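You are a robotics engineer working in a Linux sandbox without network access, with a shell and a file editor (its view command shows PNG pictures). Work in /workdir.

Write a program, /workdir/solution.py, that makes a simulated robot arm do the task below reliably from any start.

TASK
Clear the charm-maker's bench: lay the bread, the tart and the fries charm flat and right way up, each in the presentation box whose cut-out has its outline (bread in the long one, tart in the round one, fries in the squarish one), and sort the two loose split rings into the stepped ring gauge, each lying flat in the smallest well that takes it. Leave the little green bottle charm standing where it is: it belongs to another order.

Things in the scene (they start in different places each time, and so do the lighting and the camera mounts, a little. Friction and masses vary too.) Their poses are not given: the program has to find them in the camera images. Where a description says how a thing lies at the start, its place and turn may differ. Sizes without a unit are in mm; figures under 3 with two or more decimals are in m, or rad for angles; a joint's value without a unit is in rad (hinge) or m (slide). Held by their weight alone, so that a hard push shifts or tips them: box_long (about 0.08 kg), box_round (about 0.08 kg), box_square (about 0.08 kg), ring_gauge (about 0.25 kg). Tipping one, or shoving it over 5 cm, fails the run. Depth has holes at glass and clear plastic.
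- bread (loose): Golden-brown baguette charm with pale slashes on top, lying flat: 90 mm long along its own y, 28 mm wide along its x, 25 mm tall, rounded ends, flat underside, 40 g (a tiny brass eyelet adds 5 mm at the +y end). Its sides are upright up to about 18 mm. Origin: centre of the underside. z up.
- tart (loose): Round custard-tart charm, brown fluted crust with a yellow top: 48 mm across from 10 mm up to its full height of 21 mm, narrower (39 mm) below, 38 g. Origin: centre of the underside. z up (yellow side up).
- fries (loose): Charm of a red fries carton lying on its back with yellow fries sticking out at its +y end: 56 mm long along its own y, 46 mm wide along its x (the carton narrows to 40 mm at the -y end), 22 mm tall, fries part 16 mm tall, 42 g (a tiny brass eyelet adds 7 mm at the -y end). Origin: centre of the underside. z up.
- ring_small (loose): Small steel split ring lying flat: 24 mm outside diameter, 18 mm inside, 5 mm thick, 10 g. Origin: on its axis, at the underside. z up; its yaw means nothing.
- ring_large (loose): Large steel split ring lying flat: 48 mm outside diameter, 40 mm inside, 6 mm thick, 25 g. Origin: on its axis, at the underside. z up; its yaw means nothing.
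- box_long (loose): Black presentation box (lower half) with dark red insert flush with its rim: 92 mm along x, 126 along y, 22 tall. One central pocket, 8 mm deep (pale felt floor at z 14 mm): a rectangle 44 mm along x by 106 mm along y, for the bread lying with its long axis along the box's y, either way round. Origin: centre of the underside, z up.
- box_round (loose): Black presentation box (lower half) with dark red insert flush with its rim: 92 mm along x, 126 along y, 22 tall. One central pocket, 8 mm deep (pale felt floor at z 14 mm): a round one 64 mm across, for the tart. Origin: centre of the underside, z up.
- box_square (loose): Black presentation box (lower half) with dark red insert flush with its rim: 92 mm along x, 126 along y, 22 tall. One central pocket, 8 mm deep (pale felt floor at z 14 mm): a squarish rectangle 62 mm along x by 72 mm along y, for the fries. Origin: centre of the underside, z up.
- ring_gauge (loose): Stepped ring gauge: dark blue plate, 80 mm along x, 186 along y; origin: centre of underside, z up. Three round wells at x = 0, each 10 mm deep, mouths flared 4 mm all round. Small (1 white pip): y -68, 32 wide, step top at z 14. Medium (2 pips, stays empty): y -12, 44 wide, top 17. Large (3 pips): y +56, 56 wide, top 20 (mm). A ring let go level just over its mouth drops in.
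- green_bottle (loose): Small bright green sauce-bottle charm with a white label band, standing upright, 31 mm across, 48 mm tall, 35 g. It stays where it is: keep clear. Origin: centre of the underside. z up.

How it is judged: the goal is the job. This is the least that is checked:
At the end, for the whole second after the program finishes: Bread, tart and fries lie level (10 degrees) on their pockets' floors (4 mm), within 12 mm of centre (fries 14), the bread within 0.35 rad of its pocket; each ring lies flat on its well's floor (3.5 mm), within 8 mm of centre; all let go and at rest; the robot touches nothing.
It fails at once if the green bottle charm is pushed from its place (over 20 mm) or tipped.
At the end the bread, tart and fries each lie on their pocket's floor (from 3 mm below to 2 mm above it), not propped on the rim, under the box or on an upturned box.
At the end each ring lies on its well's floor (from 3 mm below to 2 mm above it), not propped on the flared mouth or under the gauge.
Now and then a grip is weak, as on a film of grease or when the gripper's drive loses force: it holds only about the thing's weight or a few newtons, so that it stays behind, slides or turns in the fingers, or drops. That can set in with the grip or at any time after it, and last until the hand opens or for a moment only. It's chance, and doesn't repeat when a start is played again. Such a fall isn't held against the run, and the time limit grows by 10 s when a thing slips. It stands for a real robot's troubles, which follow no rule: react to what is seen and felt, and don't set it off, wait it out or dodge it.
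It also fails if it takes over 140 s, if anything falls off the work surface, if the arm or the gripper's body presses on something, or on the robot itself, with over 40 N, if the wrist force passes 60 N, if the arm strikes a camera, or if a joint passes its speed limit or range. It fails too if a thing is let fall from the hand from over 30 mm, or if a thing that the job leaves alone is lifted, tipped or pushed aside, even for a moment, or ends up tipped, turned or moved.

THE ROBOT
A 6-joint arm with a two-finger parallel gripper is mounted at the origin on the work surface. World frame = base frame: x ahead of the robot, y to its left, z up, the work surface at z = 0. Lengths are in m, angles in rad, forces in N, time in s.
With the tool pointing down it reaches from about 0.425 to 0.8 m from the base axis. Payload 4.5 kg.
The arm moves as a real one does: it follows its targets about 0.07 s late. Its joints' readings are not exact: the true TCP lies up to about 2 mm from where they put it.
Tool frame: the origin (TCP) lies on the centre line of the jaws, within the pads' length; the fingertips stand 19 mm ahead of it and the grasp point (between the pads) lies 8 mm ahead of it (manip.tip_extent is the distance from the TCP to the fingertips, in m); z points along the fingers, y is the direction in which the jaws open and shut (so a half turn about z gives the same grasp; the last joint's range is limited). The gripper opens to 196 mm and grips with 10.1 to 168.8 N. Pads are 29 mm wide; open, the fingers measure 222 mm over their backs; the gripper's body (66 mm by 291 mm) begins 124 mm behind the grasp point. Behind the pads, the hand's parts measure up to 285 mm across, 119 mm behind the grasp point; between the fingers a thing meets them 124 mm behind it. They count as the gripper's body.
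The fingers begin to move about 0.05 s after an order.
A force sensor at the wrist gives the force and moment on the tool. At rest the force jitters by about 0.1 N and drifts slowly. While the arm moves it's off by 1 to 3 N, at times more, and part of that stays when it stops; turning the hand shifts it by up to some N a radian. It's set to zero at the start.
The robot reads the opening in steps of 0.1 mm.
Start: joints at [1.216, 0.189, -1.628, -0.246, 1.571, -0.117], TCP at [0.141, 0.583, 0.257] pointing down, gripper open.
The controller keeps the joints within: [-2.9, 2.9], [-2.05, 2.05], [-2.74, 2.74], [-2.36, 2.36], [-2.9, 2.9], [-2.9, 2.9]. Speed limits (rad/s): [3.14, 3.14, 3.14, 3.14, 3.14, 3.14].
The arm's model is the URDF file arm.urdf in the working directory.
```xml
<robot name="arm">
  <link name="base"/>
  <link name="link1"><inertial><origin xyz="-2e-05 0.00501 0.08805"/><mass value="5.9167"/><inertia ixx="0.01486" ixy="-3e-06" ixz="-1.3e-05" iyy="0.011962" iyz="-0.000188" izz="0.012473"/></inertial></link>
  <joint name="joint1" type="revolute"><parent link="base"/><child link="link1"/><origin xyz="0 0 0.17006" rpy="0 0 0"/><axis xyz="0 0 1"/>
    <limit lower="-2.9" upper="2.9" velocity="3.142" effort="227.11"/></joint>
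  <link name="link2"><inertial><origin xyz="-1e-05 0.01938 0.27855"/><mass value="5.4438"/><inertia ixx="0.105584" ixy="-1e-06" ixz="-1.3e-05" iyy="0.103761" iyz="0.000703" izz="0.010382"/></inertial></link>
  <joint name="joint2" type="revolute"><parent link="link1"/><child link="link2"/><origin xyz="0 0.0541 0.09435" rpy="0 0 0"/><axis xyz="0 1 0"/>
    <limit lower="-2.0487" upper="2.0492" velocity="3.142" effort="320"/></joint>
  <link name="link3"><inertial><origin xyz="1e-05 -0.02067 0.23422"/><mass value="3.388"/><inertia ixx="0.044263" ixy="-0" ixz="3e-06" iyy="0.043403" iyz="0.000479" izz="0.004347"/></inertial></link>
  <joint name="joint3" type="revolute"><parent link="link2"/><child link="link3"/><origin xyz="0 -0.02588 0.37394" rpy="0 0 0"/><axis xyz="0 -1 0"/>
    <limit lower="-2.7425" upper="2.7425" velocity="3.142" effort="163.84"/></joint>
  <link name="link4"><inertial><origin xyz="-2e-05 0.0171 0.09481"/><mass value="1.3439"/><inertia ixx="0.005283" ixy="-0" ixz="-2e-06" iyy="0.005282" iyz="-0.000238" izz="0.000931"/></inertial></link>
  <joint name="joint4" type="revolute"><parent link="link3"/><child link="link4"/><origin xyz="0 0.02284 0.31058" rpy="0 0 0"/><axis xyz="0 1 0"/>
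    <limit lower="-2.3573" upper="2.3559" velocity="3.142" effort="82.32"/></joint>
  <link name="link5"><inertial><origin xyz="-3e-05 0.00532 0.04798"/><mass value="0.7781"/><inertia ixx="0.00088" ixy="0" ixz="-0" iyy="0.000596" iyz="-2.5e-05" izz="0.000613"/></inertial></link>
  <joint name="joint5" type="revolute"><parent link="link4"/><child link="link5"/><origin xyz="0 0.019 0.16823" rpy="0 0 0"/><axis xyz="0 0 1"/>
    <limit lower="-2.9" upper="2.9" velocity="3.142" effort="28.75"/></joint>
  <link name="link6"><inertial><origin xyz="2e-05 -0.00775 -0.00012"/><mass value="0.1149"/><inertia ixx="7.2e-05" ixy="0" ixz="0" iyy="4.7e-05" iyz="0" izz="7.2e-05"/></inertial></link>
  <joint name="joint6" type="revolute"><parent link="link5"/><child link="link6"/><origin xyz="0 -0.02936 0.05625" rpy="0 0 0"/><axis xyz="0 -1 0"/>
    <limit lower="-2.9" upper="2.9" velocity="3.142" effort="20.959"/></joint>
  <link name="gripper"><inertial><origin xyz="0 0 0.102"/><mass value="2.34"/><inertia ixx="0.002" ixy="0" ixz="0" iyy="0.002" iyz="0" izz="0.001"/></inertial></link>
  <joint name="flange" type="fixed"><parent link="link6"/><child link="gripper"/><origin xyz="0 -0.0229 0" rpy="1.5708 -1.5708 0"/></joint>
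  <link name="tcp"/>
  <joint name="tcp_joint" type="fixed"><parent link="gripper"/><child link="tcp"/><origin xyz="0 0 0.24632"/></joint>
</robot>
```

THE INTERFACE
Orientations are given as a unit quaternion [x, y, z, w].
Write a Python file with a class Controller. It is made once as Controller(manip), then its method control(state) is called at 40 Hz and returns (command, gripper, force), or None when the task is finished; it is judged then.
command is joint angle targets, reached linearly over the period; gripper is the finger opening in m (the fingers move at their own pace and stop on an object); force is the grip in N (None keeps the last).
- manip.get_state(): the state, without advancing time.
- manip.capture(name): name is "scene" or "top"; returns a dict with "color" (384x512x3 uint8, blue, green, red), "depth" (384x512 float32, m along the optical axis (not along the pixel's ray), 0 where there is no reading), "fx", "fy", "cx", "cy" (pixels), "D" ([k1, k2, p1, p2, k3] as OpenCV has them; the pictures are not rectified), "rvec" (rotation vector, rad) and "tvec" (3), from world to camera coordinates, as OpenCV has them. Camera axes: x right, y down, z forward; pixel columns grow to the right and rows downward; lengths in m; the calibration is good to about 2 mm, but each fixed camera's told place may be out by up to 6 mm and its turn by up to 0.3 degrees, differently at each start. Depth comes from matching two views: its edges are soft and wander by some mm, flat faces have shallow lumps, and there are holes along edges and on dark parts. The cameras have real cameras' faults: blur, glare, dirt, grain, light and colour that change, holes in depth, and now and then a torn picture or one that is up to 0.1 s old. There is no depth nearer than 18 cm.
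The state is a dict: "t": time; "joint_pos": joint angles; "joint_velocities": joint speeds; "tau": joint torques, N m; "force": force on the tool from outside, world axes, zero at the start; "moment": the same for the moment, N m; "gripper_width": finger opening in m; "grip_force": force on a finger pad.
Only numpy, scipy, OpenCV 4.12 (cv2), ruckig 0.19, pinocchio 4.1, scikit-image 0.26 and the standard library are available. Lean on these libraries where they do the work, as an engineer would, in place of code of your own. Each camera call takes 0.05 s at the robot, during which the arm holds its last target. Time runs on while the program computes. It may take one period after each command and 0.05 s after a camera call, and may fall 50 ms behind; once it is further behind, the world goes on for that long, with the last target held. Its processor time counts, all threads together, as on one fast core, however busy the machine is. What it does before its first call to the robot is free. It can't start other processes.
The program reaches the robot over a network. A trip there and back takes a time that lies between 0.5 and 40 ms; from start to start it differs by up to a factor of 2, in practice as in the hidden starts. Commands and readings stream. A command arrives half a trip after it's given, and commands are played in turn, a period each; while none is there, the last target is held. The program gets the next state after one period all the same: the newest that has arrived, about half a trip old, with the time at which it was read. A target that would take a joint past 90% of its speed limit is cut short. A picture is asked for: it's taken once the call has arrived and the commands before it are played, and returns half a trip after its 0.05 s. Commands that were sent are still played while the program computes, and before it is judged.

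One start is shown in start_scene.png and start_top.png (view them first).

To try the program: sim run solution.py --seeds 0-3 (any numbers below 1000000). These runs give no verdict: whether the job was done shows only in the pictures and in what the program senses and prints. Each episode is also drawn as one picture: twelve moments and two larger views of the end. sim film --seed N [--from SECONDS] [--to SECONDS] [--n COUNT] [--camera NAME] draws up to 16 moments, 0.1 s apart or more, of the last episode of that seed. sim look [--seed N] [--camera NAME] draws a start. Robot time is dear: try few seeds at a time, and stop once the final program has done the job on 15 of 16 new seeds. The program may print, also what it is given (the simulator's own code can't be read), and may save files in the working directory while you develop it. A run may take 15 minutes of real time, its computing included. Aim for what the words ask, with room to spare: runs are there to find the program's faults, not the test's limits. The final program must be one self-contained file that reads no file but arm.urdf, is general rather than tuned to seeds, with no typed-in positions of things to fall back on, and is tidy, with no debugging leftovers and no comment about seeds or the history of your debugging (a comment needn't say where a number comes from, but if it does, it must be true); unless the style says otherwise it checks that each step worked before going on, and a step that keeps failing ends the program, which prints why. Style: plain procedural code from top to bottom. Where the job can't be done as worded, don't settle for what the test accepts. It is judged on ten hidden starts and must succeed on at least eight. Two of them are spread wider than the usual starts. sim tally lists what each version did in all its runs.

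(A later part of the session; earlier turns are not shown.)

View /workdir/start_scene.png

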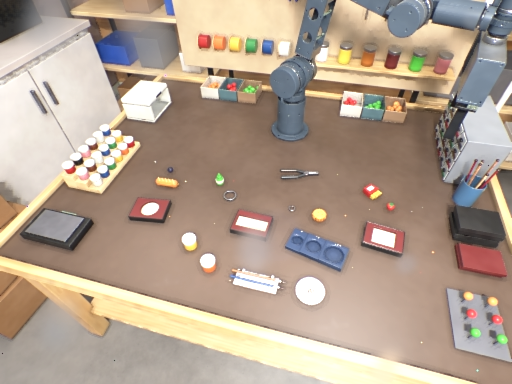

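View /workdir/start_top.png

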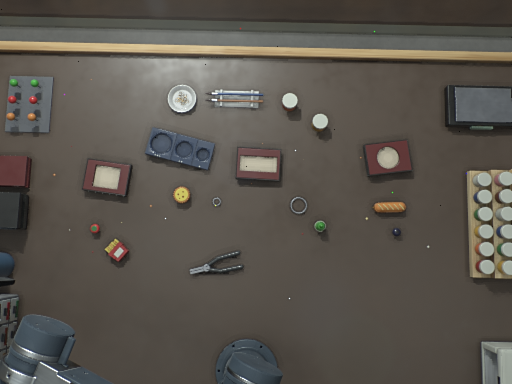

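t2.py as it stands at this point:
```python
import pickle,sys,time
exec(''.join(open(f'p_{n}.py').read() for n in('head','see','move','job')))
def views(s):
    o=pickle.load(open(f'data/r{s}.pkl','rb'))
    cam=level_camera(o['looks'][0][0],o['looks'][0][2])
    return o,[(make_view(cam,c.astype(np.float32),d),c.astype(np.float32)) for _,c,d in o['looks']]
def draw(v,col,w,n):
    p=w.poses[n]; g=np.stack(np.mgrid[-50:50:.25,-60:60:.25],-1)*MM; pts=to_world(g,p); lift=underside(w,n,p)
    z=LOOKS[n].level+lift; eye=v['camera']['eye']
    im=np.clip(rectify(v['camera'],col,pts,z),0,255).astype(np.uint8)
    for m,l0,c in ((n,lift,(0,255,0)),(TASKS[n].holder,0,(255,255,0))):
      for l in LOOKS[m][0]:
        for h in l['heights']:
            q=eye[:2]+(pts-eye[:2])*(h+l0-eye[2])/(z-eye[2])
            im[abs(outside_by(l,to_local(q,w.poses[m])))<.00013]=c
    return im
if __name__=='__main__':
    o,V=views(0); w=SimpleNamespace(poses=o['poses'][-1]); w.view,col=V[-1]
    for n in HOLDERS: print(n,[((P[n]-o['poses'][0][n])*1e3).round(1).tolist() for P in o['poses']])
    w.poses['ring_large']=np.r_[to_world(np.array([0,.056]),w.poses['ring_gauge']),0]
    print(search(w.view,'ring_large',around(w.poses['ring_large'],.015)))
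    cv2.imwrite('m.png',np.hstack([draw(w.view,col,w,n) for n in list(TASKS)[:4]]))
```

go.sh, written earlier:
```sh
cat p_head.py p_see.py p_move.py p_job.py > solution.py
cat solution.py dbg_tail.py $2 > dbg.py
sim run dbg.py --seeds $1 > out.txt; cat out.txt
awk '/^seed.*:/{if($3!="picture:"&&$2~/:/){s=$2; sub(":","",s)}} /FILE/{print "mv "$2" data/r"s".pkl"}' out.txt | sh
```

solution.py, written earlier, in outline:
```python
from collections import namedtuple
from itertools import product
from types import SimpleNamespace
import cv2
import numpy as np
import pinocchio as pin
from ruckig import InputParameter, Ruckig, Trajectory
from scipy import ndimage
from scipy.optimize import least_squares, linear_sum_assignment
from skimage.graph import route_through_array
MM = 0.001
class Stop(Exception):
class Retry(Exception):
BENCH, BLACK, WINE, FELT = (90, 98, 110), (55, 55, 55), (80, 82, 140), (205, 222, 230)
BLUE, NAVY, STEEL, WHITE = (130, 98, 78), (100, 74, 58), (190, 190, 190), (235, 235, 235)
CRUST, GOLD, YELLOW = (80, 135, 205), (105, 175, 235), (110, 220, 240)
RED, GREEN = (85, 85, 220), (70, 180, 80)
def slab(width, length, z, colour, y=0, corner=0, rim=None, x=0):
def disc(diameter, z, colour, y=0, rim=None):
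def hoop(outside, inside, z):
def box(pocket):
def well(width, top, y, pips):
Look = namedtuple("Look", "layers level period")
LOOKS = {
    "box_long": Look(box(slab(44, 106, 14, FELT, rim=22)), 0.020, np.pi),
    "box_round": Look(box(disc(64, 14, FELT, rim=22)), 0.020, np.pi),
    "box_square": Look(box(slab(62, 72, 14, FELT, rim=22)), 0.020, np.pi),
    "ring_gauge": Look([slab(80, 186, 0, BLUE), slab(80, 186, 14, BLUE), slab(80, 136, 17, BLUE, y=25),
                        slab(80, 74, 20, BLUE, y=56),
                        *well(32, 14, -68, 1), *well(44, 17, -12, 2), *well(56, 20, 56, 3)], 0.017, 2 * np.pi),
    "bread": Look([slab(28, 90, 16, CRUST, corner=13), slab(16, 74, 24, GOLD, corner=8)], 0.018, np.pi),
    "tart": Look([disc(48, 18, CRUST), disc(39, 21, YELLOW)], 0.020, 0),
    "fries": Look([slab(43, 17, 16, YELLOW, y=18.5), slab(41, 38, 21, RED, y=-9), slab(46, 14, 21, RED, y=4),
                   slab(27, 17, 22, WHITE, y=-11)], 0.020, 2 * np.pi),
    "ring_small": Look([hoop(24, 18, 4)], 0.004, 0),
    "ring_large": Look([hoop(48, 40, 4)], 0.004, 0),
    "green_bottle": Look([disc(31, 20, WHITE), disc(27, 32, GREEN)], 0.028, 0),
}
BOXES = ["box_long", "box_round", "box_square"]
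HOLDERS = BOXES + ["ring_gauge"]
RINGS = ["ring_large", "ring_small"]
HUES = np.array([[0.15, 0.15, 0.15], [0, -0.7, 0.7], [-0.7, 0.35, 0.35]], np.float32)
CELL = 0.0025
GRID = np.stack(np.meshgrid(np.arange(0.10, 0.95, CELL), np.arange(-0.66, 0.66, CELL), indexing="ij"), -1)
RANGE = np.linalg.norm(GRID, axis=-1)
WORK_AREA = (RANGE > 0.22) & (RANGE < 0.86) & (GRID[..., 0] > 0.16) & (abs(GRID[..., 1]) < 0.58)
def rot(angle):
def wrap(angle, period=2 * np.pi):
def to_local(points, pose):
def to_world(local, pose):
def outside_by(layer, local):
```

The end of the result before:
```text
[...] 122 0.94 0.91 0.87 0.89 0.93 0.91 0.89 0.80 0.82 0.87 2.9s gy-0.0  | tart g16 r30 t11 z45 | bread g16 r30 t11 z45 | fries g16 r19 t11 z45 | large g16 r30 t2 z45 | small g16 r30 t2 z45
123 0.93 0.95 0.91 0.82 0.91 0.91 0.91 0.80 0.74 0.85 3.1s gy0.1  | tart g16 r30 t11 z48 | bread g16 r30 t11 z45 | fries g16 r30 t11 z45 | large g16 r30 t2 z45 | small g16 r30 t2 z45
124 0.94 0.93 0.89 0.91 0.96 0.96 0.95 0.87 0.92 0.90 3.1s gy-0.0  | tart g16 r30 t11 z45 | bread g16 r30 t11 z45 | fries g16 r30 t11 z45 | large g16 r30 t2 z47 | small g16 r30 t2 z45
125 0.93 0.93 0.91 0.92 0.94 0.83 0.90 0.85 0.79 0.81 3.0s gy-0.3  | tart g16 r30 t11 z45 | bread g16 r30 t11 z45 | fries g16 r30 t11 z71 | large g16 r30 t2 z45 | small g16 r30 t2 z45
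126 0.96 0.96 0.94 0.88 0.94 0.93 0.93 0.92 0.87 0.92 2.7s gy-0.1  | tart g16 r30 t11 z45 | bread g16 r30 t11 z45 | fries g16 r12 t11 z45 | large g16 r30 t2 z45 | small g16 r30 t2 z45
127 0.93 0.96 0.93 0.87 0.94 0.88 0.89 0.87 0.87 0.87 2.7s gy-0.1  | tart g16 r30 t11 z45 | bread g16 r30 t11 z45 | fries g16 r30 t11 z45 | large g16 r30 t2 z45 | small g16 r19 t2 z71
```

```bash
cd /workdir; sim run solution.py --seeds 2000-2003; sim run solution.py --seeds 2004-2007
```

```text
seed 2000: ran (69.93 s, 3.17 s of it while the program computed)
  peaks (forces smoothed over 0.04 s; joint_speed as a share of its limit): {'wrist_N': 10.84, 'joint_speed': 0.64}
  printed:
    18 s, tart: in place, 0.8 mm inside its seat's edge
    30 s, bread: in place, 5.7 mm inside its seat's edge
    42 s, fries: in place, 6.9 mm inside its seat's edge
    55 s, ring_large: in place, 1.1 mm inside its seat's edge
    69 s, ring_small: in place, 0.7 mm inside its seat's edge
    All five things are in place.
seed 2001: ran (69.9 s, 3.38 s of it while the program computed)
  peaks (forces smoothed over 0.04 s; joint_speed as a share of its limit): {'wrist_N': 9.13, 'joint_speed': 0.64}
  printed:
    19 s, tart: in place, 3.9 mm inside its seat's edge
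    31 s, bread: in place, 7.0 mm inside its seat's edge
    41 s, fries: in place, 6.5 mm inside its seat's edge
    54 s, ring_large: in place, 1.6 mm inside its seat's edge
    69 s, ring_small: in place, 0.7 mm inside its seat's edge
    All five things are in place.
seed 2002: ran (68.92 s, 3.02 s of it while the program computed)
  peaks (forces smoothed over 0.04 s; joint_speed as a share of its limit): {'wrist_N': 12.11, 'joint_speed': 0.64}
  printed:
    17 s, tart: in place, 2.4 mm inside its seat's edge
    29 s, bread: in place, 7.1 mm inside its seat's edge
    42 s, fries: in place, 6.9 mm inside its seat's edge
    54 s, ring_large: in place, 2.5 mm inside its seat's edge
    68 s, ring_small: in place, 1.7 mm inside its seat's edge
    All five things are in place.
seed 2003: ran (72.22 s, 3.33 s of it while the program computed)
  peaks (forces smoothed over 0.04 s; joint_speed as a share of its limit): {'wrist_N': 11.71, 'joint_speed': 0.64}
  printed:
    18 s, tart: in place, 4.9 mm inside its seat's edge
    31 s, bread: in place, 5.9 mm inside its seat's edge
    42 s, fries: in place, 6.3 mm inside its seat's edge
    57 s, ring_large: in place, 1.0 mm inside its seat's edge
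    71 s, ring_small: in place, 3.3 mm inside its seat's edge
    All five things are in place.
seed 2000 drawn, picture: /workdir/pics/film_75_2000.png
seed 2001 drawn, picture: /workdir/pics/film_75_2001.png
seed 2002 drawn, picture: /workdir/pics/film_75_2002.png
seed 2003 drawn, picture: /workdir/pics/film_75_2003.png
4 run
seed 2004: ran (67.53 s, 2.88 s of it while the program computed)
  peaks (forces smoothed over 0.04 s; joint_speed as a share of its limit): {'wrist_N': 7.51, 'joint_speed': 0.64}
  printed:
    17 s, tart: in place, 5.7 mm inside its seat's edge
    28 s, bread: in place, 5.9 mm inside its seat's edge
    41 s, fries: in place, 7.4 mm inside its seat's edge
    53 s, ring_large: in place, 1.8 mm inside its seat's edge
    66 s, ring_small: in place, 1.5 mm inside its seat's edge
    All five things are in place.
seed 2005: ran (69.13 s, 3.02 s of it while the program computed)
  peaks (forces smoothed over 0.04 s; joint_speed as a share of its limit): {'wrist_N': 9.04, 'joint_speed': 0.64}
  printed:
    18 s, tart: in place, 3.8 mm inside its seat's edge
    30 s, bread: in place, 6.5 mm inside its seat's edge
    42 s, fries: in place, 7.5 mm inside its seat's edge
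    55 s, ring_large: in place, 2.3 mm inside its seat's edge
    68 s, ring_small: in place, 2.2 mm inside its seat's edge
    All five things are in place.
seed 2006: ran (66.14 s, 2.82 s of it while the program computed)
  peaks (forces smoothed over 0.04 s; joint_speed as a share of its limit): {'wrist_N': 9.95, 'joint_speed': 0.64}
  printed:
    17 s, tart: in place, 6.4 mm inside its seat's edge
    29 s, bread: in place, 5.3 mm inside its seat's edge
    39 s, fries: in place, 7.9 mm inside its seat's edge
    52 s, ring_large: in place, 3.5 mm inside its seat's edge
    65 s, ring_small: in place, 0.8 mm inside its seat's edge
    All five things are in place.
seed 2007: ran (72.6 s, 3.19 s of it while the program computed)
  peaks (forces smoothed over 0.04 s; joint_speed as a share of its limit): {'wrist_N': 12.94, 'joint_speed': 0.64}
  printed:
    19 s, tart: in place, 1.4 mm inside its seat's edge
    32 s, bread: in place, 5.5 mm inside its seat's edge
    45 s, fries: in place, 7.5 mm inside its seat's edge
    57 s, ring_large: in place, 2.5 mm inside its seat's edge
    71 s, ring_small: in place, 1.6 mm inside its seat's edge
    All five things are in place.
seed 2004 drawn, picture: /workdir/pics/film_79_2004.png
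seed 2005 drawn, picture: /workdir/pics/film_79_2005.png
seed 2006 drawn, picture: /workdir/pics/film_79_2006.png
seed 2007 drawn, picture: /workdir/pics/film_79_2007.png
4 run
```

```bash
cd /workdir; cat > ends.py <<'E'
import sys,glob,cv2,numpy as np
ims=[]
for s in sys.argv[1:]:
    im=cv2.imread(sorted(glob.glob(f'pics/film_*_{s}.png'))[-1])[675:,:600][50:320,70:530]
    im=cv2.resize(im,None,fx=2.1,fy=2.1,interpolation=cv2.INTER_CUBIC); cv2.putText(im,s,(5,25),0,.9,(0,255,255),2); ims.append(im)
cv2.imwrite('m.png',np.vstack([np.hstack(ims[i:i+2]) for i in range(0,len(ims),2)]))
E
python3 ends.py 200{0..7}
```

View /workdir/m.png

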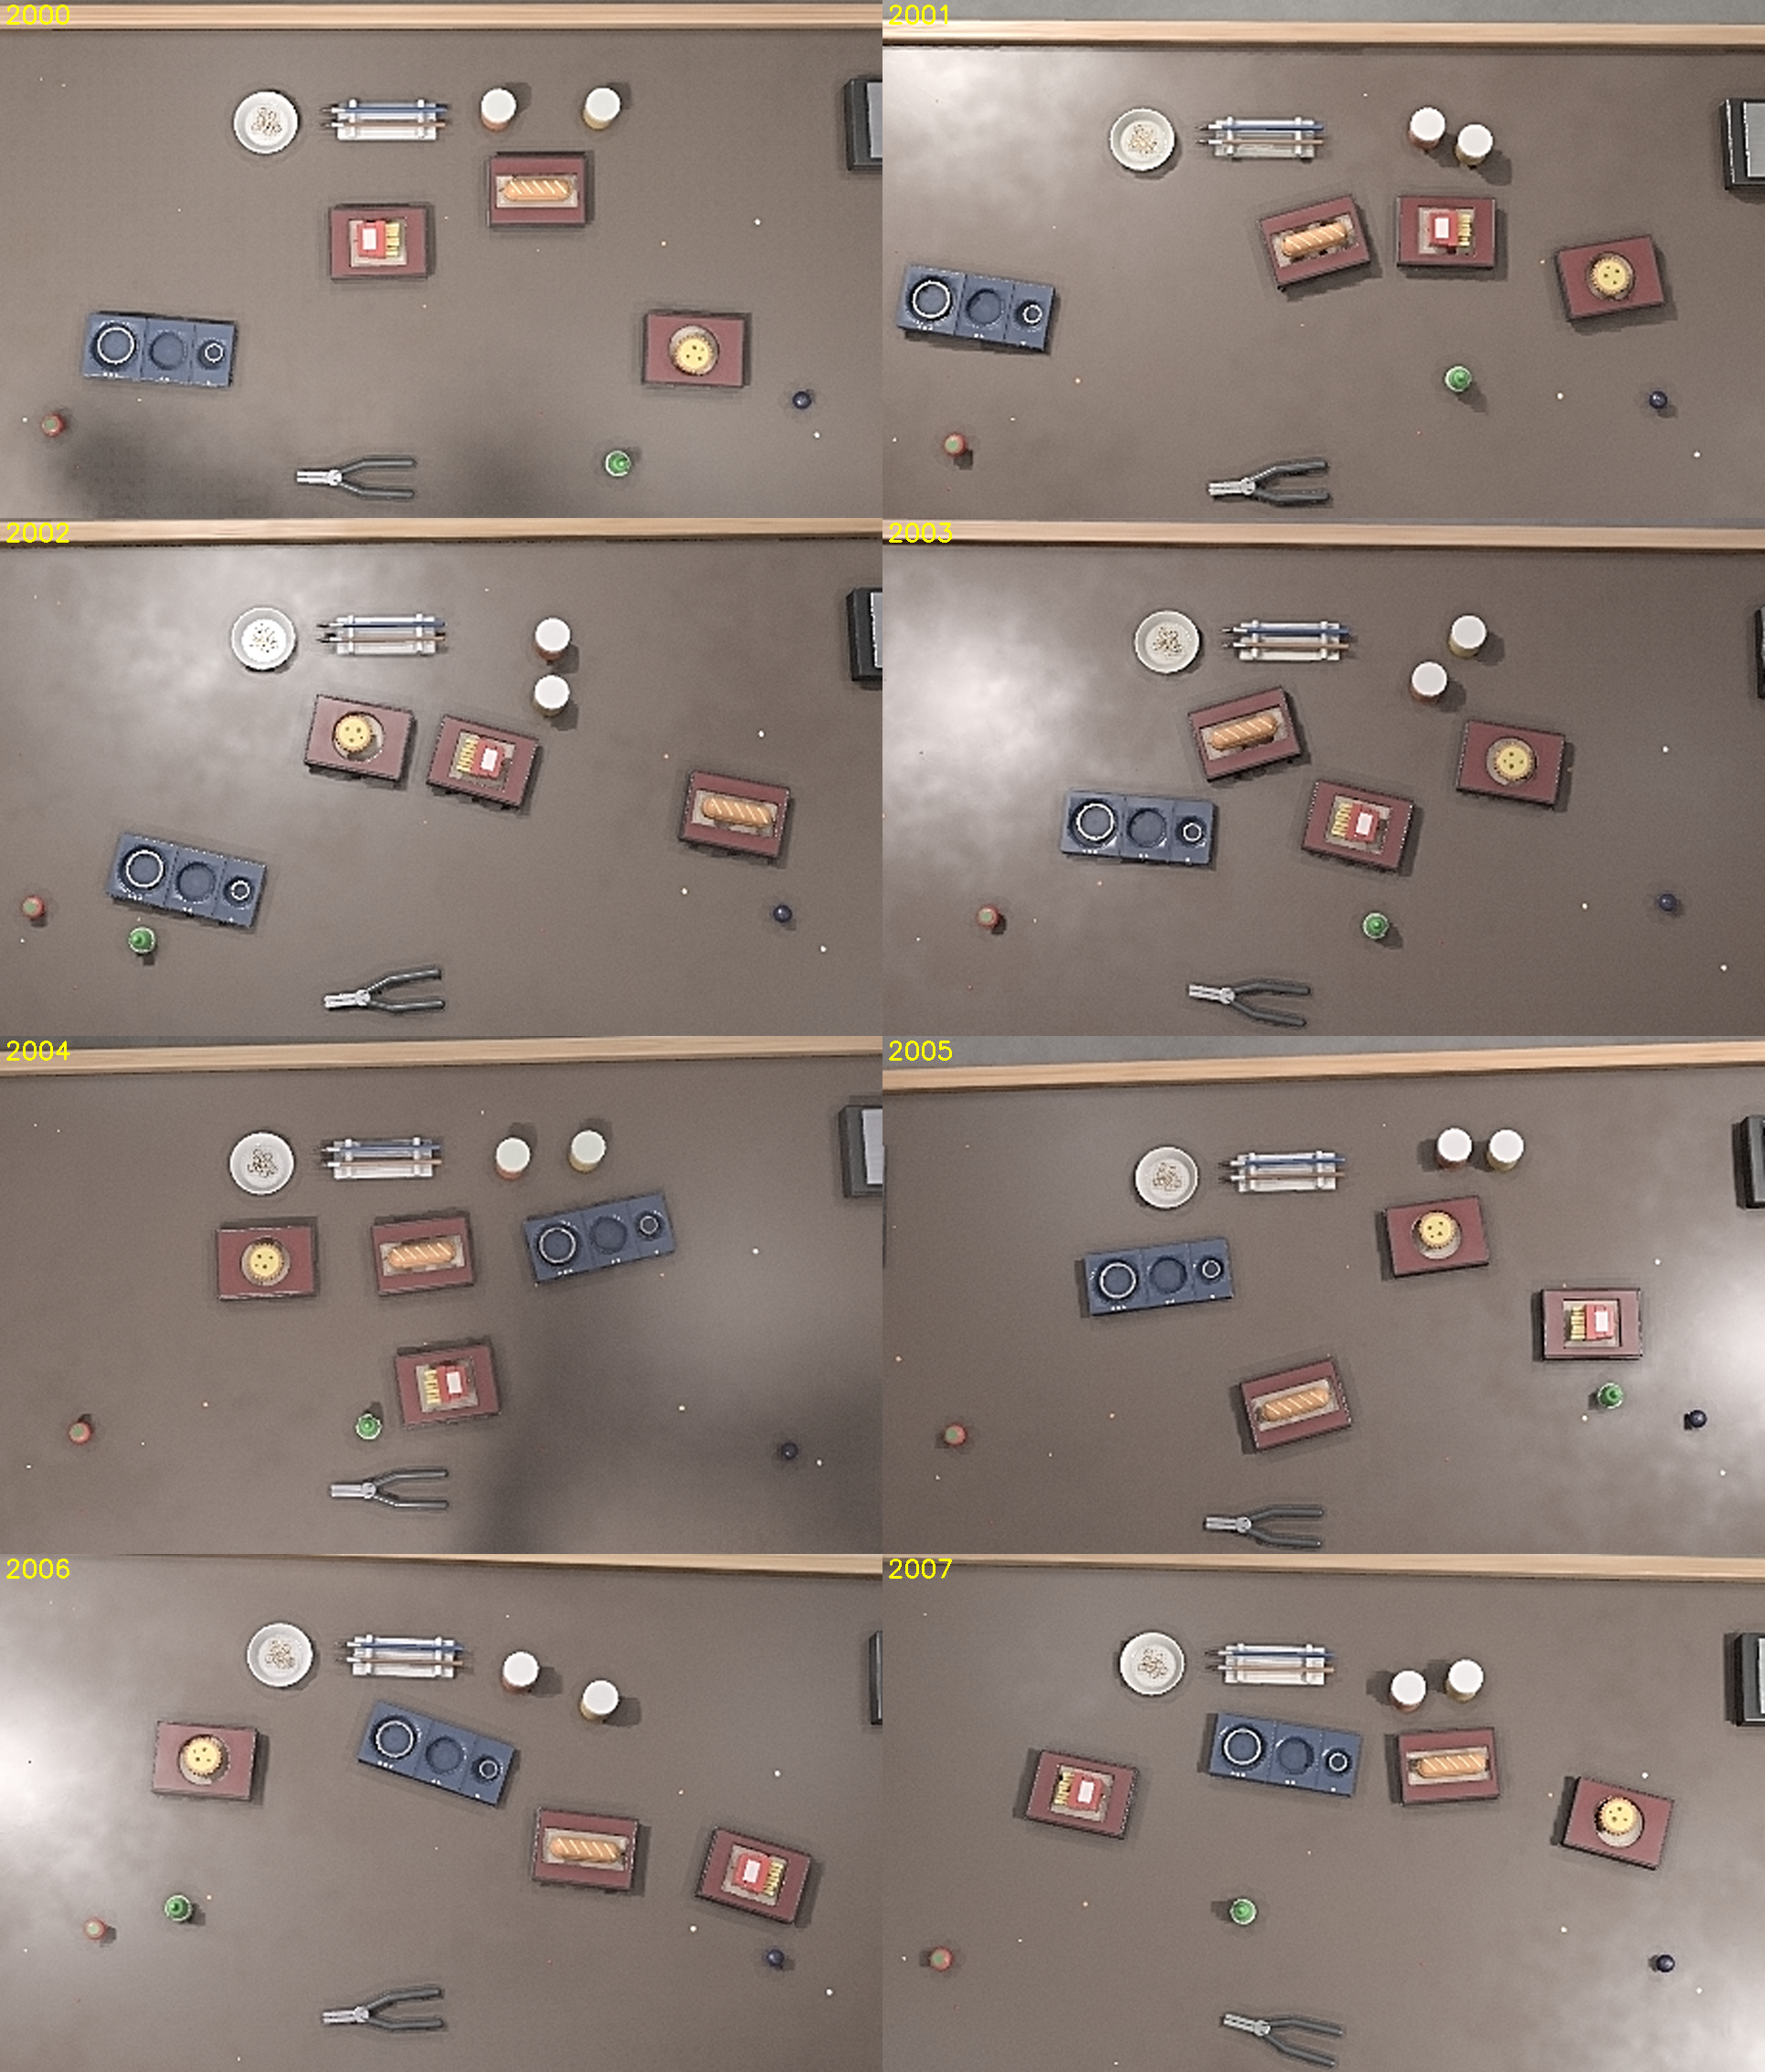

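```bash
cd /workdir; sim run solution.py --seeds 2008-2011; sim run solution.py --seeds 2012-2015; python3 ends.py 20{08..15}
cat > t10.py <<'E'
from t2 import *
import glob
A=np.concatenate([np.load(f) for f in glob.glob('data/all*.npy')]); N=list(LOOKS)
print(np.sort([min(outline_distance(h,to_local(a[-1,:2],a[N.index(h)])) for h in HOLDERS)-.0155 for a in A])[:8].round(3))
E
python3 t10.py; sim film --seed 2002 --camera top --n 2
```

View /workdir/m.png

```text
seed 2008: ran (69.59 s, 3.37 s of it while the program computed)
  peaks (forces smoothed over 0.04 s; joint_speed as a share of its limit): {'wrist_N': 11.1, 'joint_speed': 0.64}
  printed:
    18 s, tart: in place, 4.7 mm inside its seat's edge
    30 s, bread: in place, 4.2 mm inside its seat's edge
    42 s, fries: in place, 7.8 mm inside its seat's edge
    55 s, ring_large: in place, 2.0 mm inside its seat's edge
    68 s, ring_small: in place, 1.8 mm inside its seat's edge
    All five things are in place.
seed 2009: ran (72.49 s, 3.29 s of it while the program computed)
  peaks (forces smoothed over 0.04 s; joint_speed as a share of its limit): {'wrist_N': 11.6, 'joint_speed': 0.64}
  printed:
    19 s, tart: in place, 4.1 mm inside its seat's edge
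    32 s, bread: in place, 6.3 mm inside its seat's edge
    45 s, fries: in place, 7.2 mm inside its seat's edge
    57 s, ring_large: in place, 1.7 mm inside its seat's edge
    71 s, ring_small: in place, 2.6 mm inside its seat's edge
    All five things are in place.
seed 2010: ran (68.58 s, 2.99 s of it while the program computed)
  peaks (forces smoothed over 0.04 s; joint_speed as a share of its limit): {'wrist_N': 11.66, 'joint_speed': 0.64}
  printed:
    17 s, tart: in place, 4.9 mm inside its seat's edge
    28 s, bread: in place, 6.6 mm inside its seat's edge
    40 s, fries: in place, 7.5 mm inside its seat's edge
    53 s, ring_large: in place, 1.8 mm inside its seat's edge
    67 s, ring_small: in place, 1.1 mm inside its seat's edge
    All five things are in place.
seed 2011: ran (67.79 s, 2.92 s of it while the program computed)
  peaks (forces smoothed over 0.04 s; joint_speed as a share of its limit): {'wrist_N': 13.11, 'joint_speed': 0.64}
  printed:
    17 s, tart: in place, 6.7 mm inside its seat's edge
    29 s, bread: in place, 6.8 mm inside its seat's edge
    41 s, fries: in place, 7.0 mm inside its seat's edge
    53 s, ring_large: in place, 2.5 mm inside its seat's edge
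    66 s, ring_small: in place, 1.2 mm inside its seat's edge
    All five things are in place.
seed 2008 drawn, picture: /workdir/pics/film_83_2008.png
seed 2009 drawn, picture: /workdir/pics/film_83_2009.png
seed 2010 drawn, picture: /workdir/pics/film_83_2010.png
seed 2011 drawn, picture: /workdir/pics/film_83_2011.png
4 run
seed 2012: ran (69.63 s, 3.35 s of it while the program computed)
  peaks (forces smoothed over 0.04 s; joint_speed as a share of its limit): {'wrist_N': 14.42, 'joint_speed': 0.64}
  printed:
    18 s, tart: in place, 5.0 mm inside its seat's edge
    30 s, bread: in place, 5.5 mm inside its seat's edge
    43 s, fries: in place, 4.8 mm inside its seat's edge
    57 s, ring_large: in place, 1.4 mm inside its seat's edge
    68 s, ring_small: in place, 3.0 mm inside its seat's edge
    All five things are in place.
seed 2013: ran (70.92 s, 3.11 s of it while the program computed)
  peaks (forces smoothed over 0.04 s; joint_speed as a share of its limit): {'wrist_N': 9.13, 'joint_speed': 0.64}
  printed:
    19 s, tart: in place, 2.5 mm inside its seat's edge
    30 s, bread: in place, 4.6 mm inside its seat's edge
    43 s, fries: in place, 7.7 mm inside its seat's edge
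    57 s, ring_large: in place, 1.5 mm inside its seat's edge
    70 s, ring_small: in place, 2.0 mm inside its seat's edge
    All five things are in place.
seed 2014: ran (88.23 s, 3.91 s of it while the program computed)
  peaks (forces smoothed over 0.04 s; joint_speed as a share of its limit): {'wrist_N': 15.38, 'joint_speed': 0.64}
  printed:
    17 s, tart: in place, 3.1 mm inside its seat's edge
    22 s, bread: it slipped out as it was lifted
    25 s, bread: not in place, -370.0 mm inside its seat's edge
    37 s, bread: in place, 6.4 mm inside its seat's edge
    41 s, fries: it slipped out as it was lifted
    44 s, fries: not in place, -332.7 mm inside its seat's edge
    55 s, fries: in place, 7.9 mm inside its seat's edge
    71 s, ring_large: in place, 1.1 mm inside its seat's edge
    87 s, ring_small: in place, 1.6 mm inside its seat's edge
    All five things are in place.
seed 2015: ran (76.57 s, 3.36 s of it while the program computed)
  peaks (forces smoothed over 0.04 s; joint_speed as a share of its limit): {'wrist_N': 17.72, 'joint_speed': 0.64}
  printed:
    19 s, tart: in place, 4.2 mm inside its seat's edge
    23 s, bread: it slipped out as it was lifted
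    26 s, bread: not in place, -233.1 mm inside its seat's edge
    37 s, bread: in place, 5.7 mm inside its seat's edge
    49 s, fries: in place, 5.6 mm inside its seat's edge
    62 s, ring_large: in place, 2.9 mm inside its seat's edge
    75 s, ring_small: in place, 1.6 mm inside its seat's edge
    All five things are in place.
seed 2012 drawn, picture: /workdir/pics/film_87_2012.png
seed 2013 drawn, picture: /workdir/pics/film_87_2013.png
seed 2014 drawn, picture: /workdir/pics/film_87_2014.png
seed 2015 drawn, picture: /workdir/pics/film_87_2015.png
4 run
[0.032 0.032 0.036 0.037 0.038 0.038 0.04  0.041]
picture: /workdir/pics/part_1_2002.png
```

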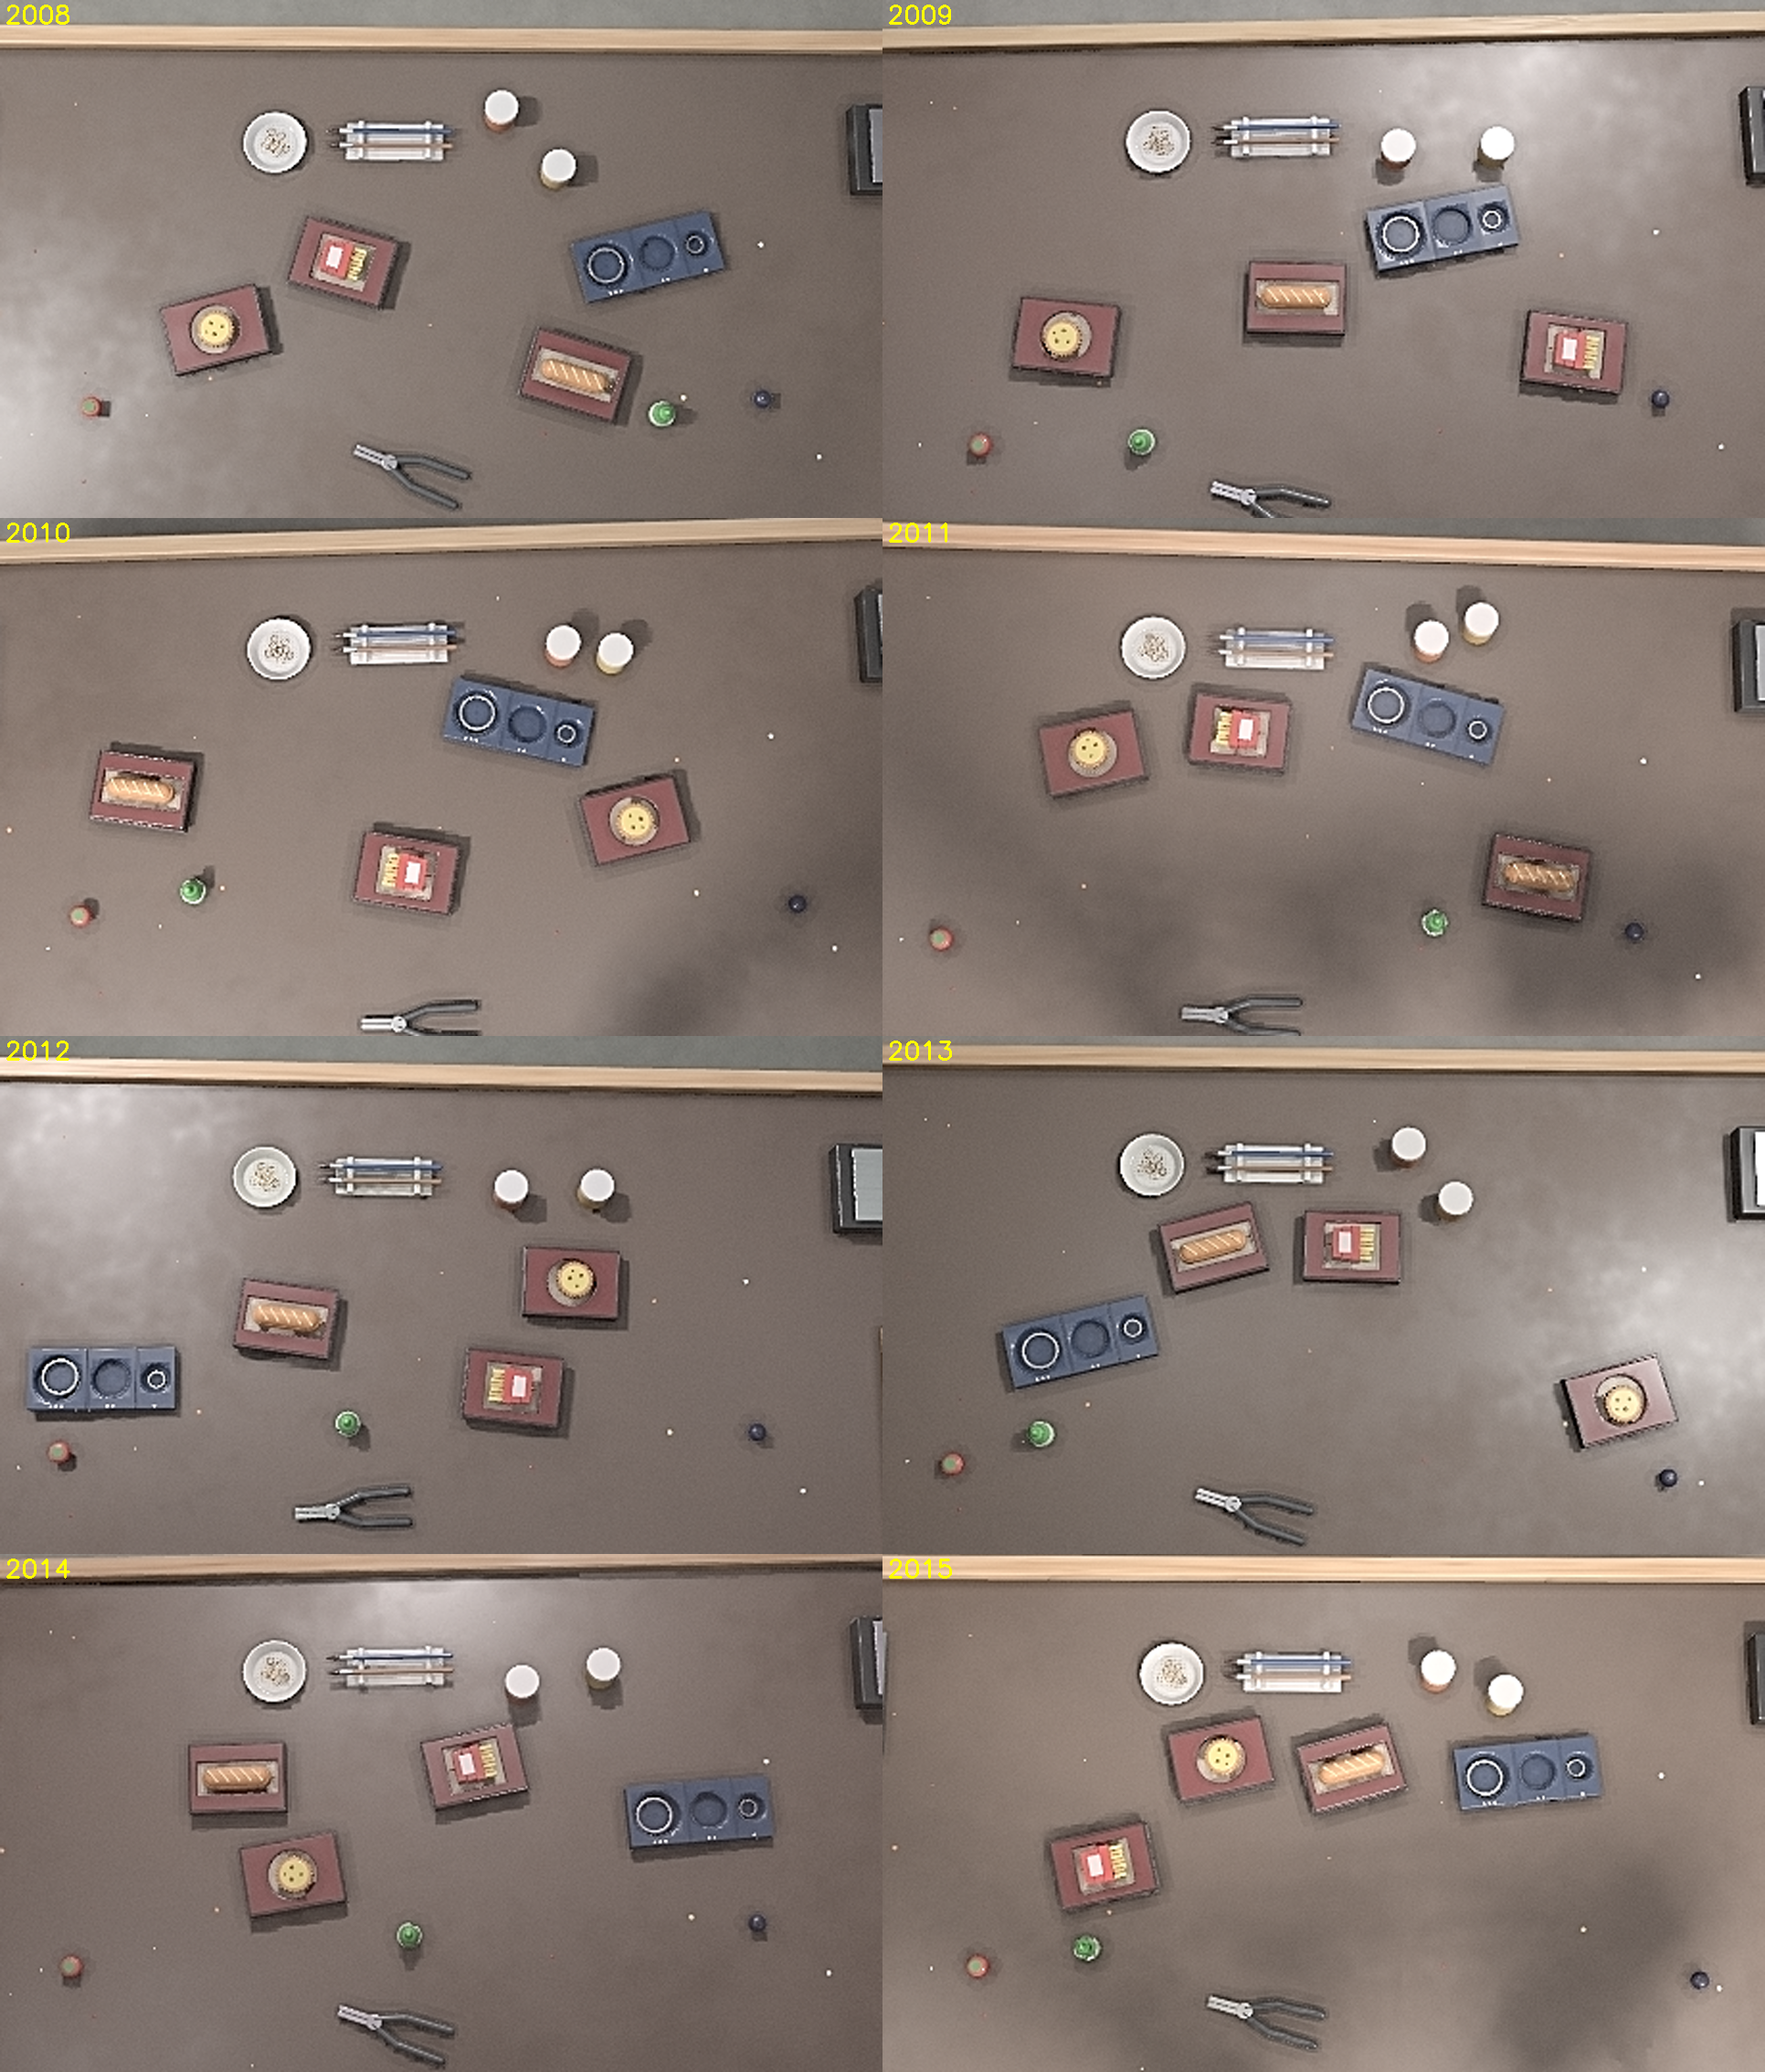

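```bash
cd /workdir; for s in $(seq 2000 2015); do sim film --seed $s --camera top --n 2; done | awk '{print $2}' > parts.txt
python3 - <<'E'
import cv2,numpy as np
F=open('parts.txt').read().split(); out=[]
for f in F:
    im=cv2.imread(f); h,w=im.shape[:2]; tw=h*4//3
    a,b=im[:,:tw].astype(float),im[:,tw:2*tw].astype(float)
    d=a-b; d-=cv2.GaussianBlur(d,(0,0),6); d=abs(d).max(2)
    v=(a*.55); v[d>25]=(0,0,255); out.append(cv2.resize(v[int(h*.1):int(h*.8)].astype(np.uint8),(512,269)))
print(im.shape)
cv2.imwrite('m.png',np.vstack([np.hstack(out[i:i+4]) for i in range(0,16,4)]))
E
sim tally | tail -25
```

View /workdir/m.png

```text
(450, 1200, 3)
version 1, grab.py: 4 runs, on seeds 0-3; peak wrist force 0 N, highest fall 0 mm, largest shift of a thing to be left alone 0 mm
version 2, grab.py: 40 runs, on seeds 4-15,100-127; peak wrist force 0 N, highest fall 0 mm, largest shift of a thing to be left alone 0 mm
version 3, exp.py: 1 runs, on seeds 0; peak wrist force 25 N, highest fall 0 mm, largest shift of a thing to be left alone 0 mm
version 4, dbg.py: 1 runs, on seeds 0; peak wrist force 4 N, highest fall 0 mm, largest shift of a thing to be left alone 0 mm
version 5, dbg.py: 1 runs, on seeds 0; peak wrist force 12 N, highest fall 2 mm, largest shift of a thing to be left alone 0 mm
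version 6, dbg.py: 4 runs, on seeds 0-3; peak wrist force 18 N, highest fall 4 mm, largest shift of a thing to be left alone 0 mm
version 7, dbg.py: 4 runs, on seeds 4-7; peak wrist force 16 N, highest fall 4 mm, largest shift of a thing to be left alone 0 mm
version 8, dbg.py: 4 runs, on seeds 8-11; peak wrist force 16 N, highest fall 22 mm, largest shift of a thing to be left alone 0 mm
version 9, dbg.py: 4 runs, on seeds 12-15; peak wrist force 12 N, highest fall 2 mm, largest shift of a thing to be left alone 0 mm
version 10, dbg.py: 4 runs, on seeds 16-19; peak wrist force 14 N, highest fall 16 mm, largest shift of a thing to be left alone 0 mm
version 11, dbg.py: 4 runs, on seeds 105,108,110,121; peak wrist force 14 N, highest fall 8 mm, largest shift of a thing to be left alone 0 mm
version 12, solution.py as it stands: 16 runs, on seeds 2000-2015; peak wrist force 18 N, highest fall 5 mm, largest shift of a thing to be left alone 0 mm
```

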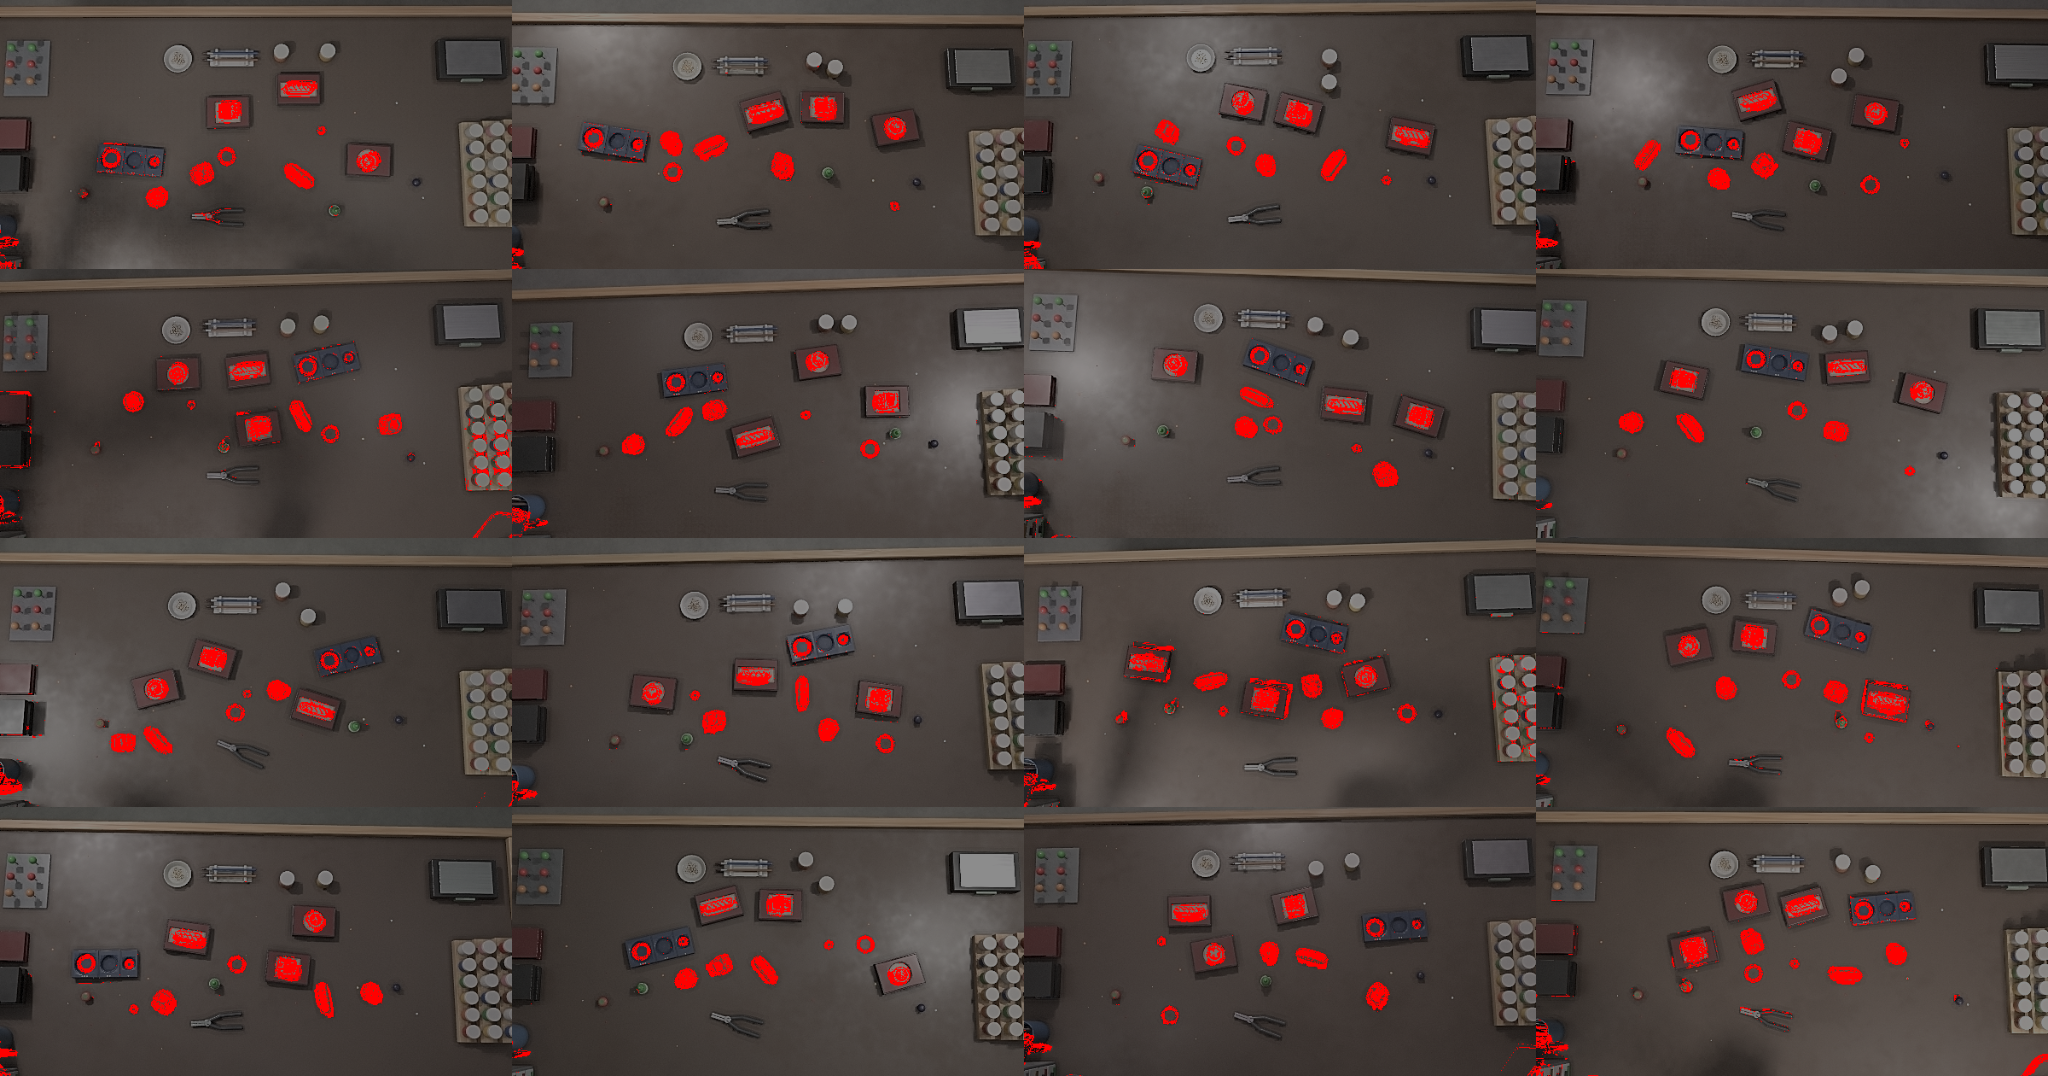

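```bash
cd /workdir; rm -rf data __pycache__ p_*.py t[0-9]*.py t_see.py inj*.py dbg*.py exp*.py grab.py view.py z.py mont.py lk.py st.py ends.py go.sh out.txt parts.txt m.png m2.png v?.png; ls; python3 -B -c "import solution"; grep -n -i -e seed -e debug solution.py; sim tally | tail -1
```

```text
arm.urdf
pics
solution.py
start_scene.png
start_top.png
version 12, solution.py as it stands: 16 runs, on seeds 2000-2015; peak wrist force 18 N, highest fall 5 mm, largest shift of a thing to be left alone 0 mm
```

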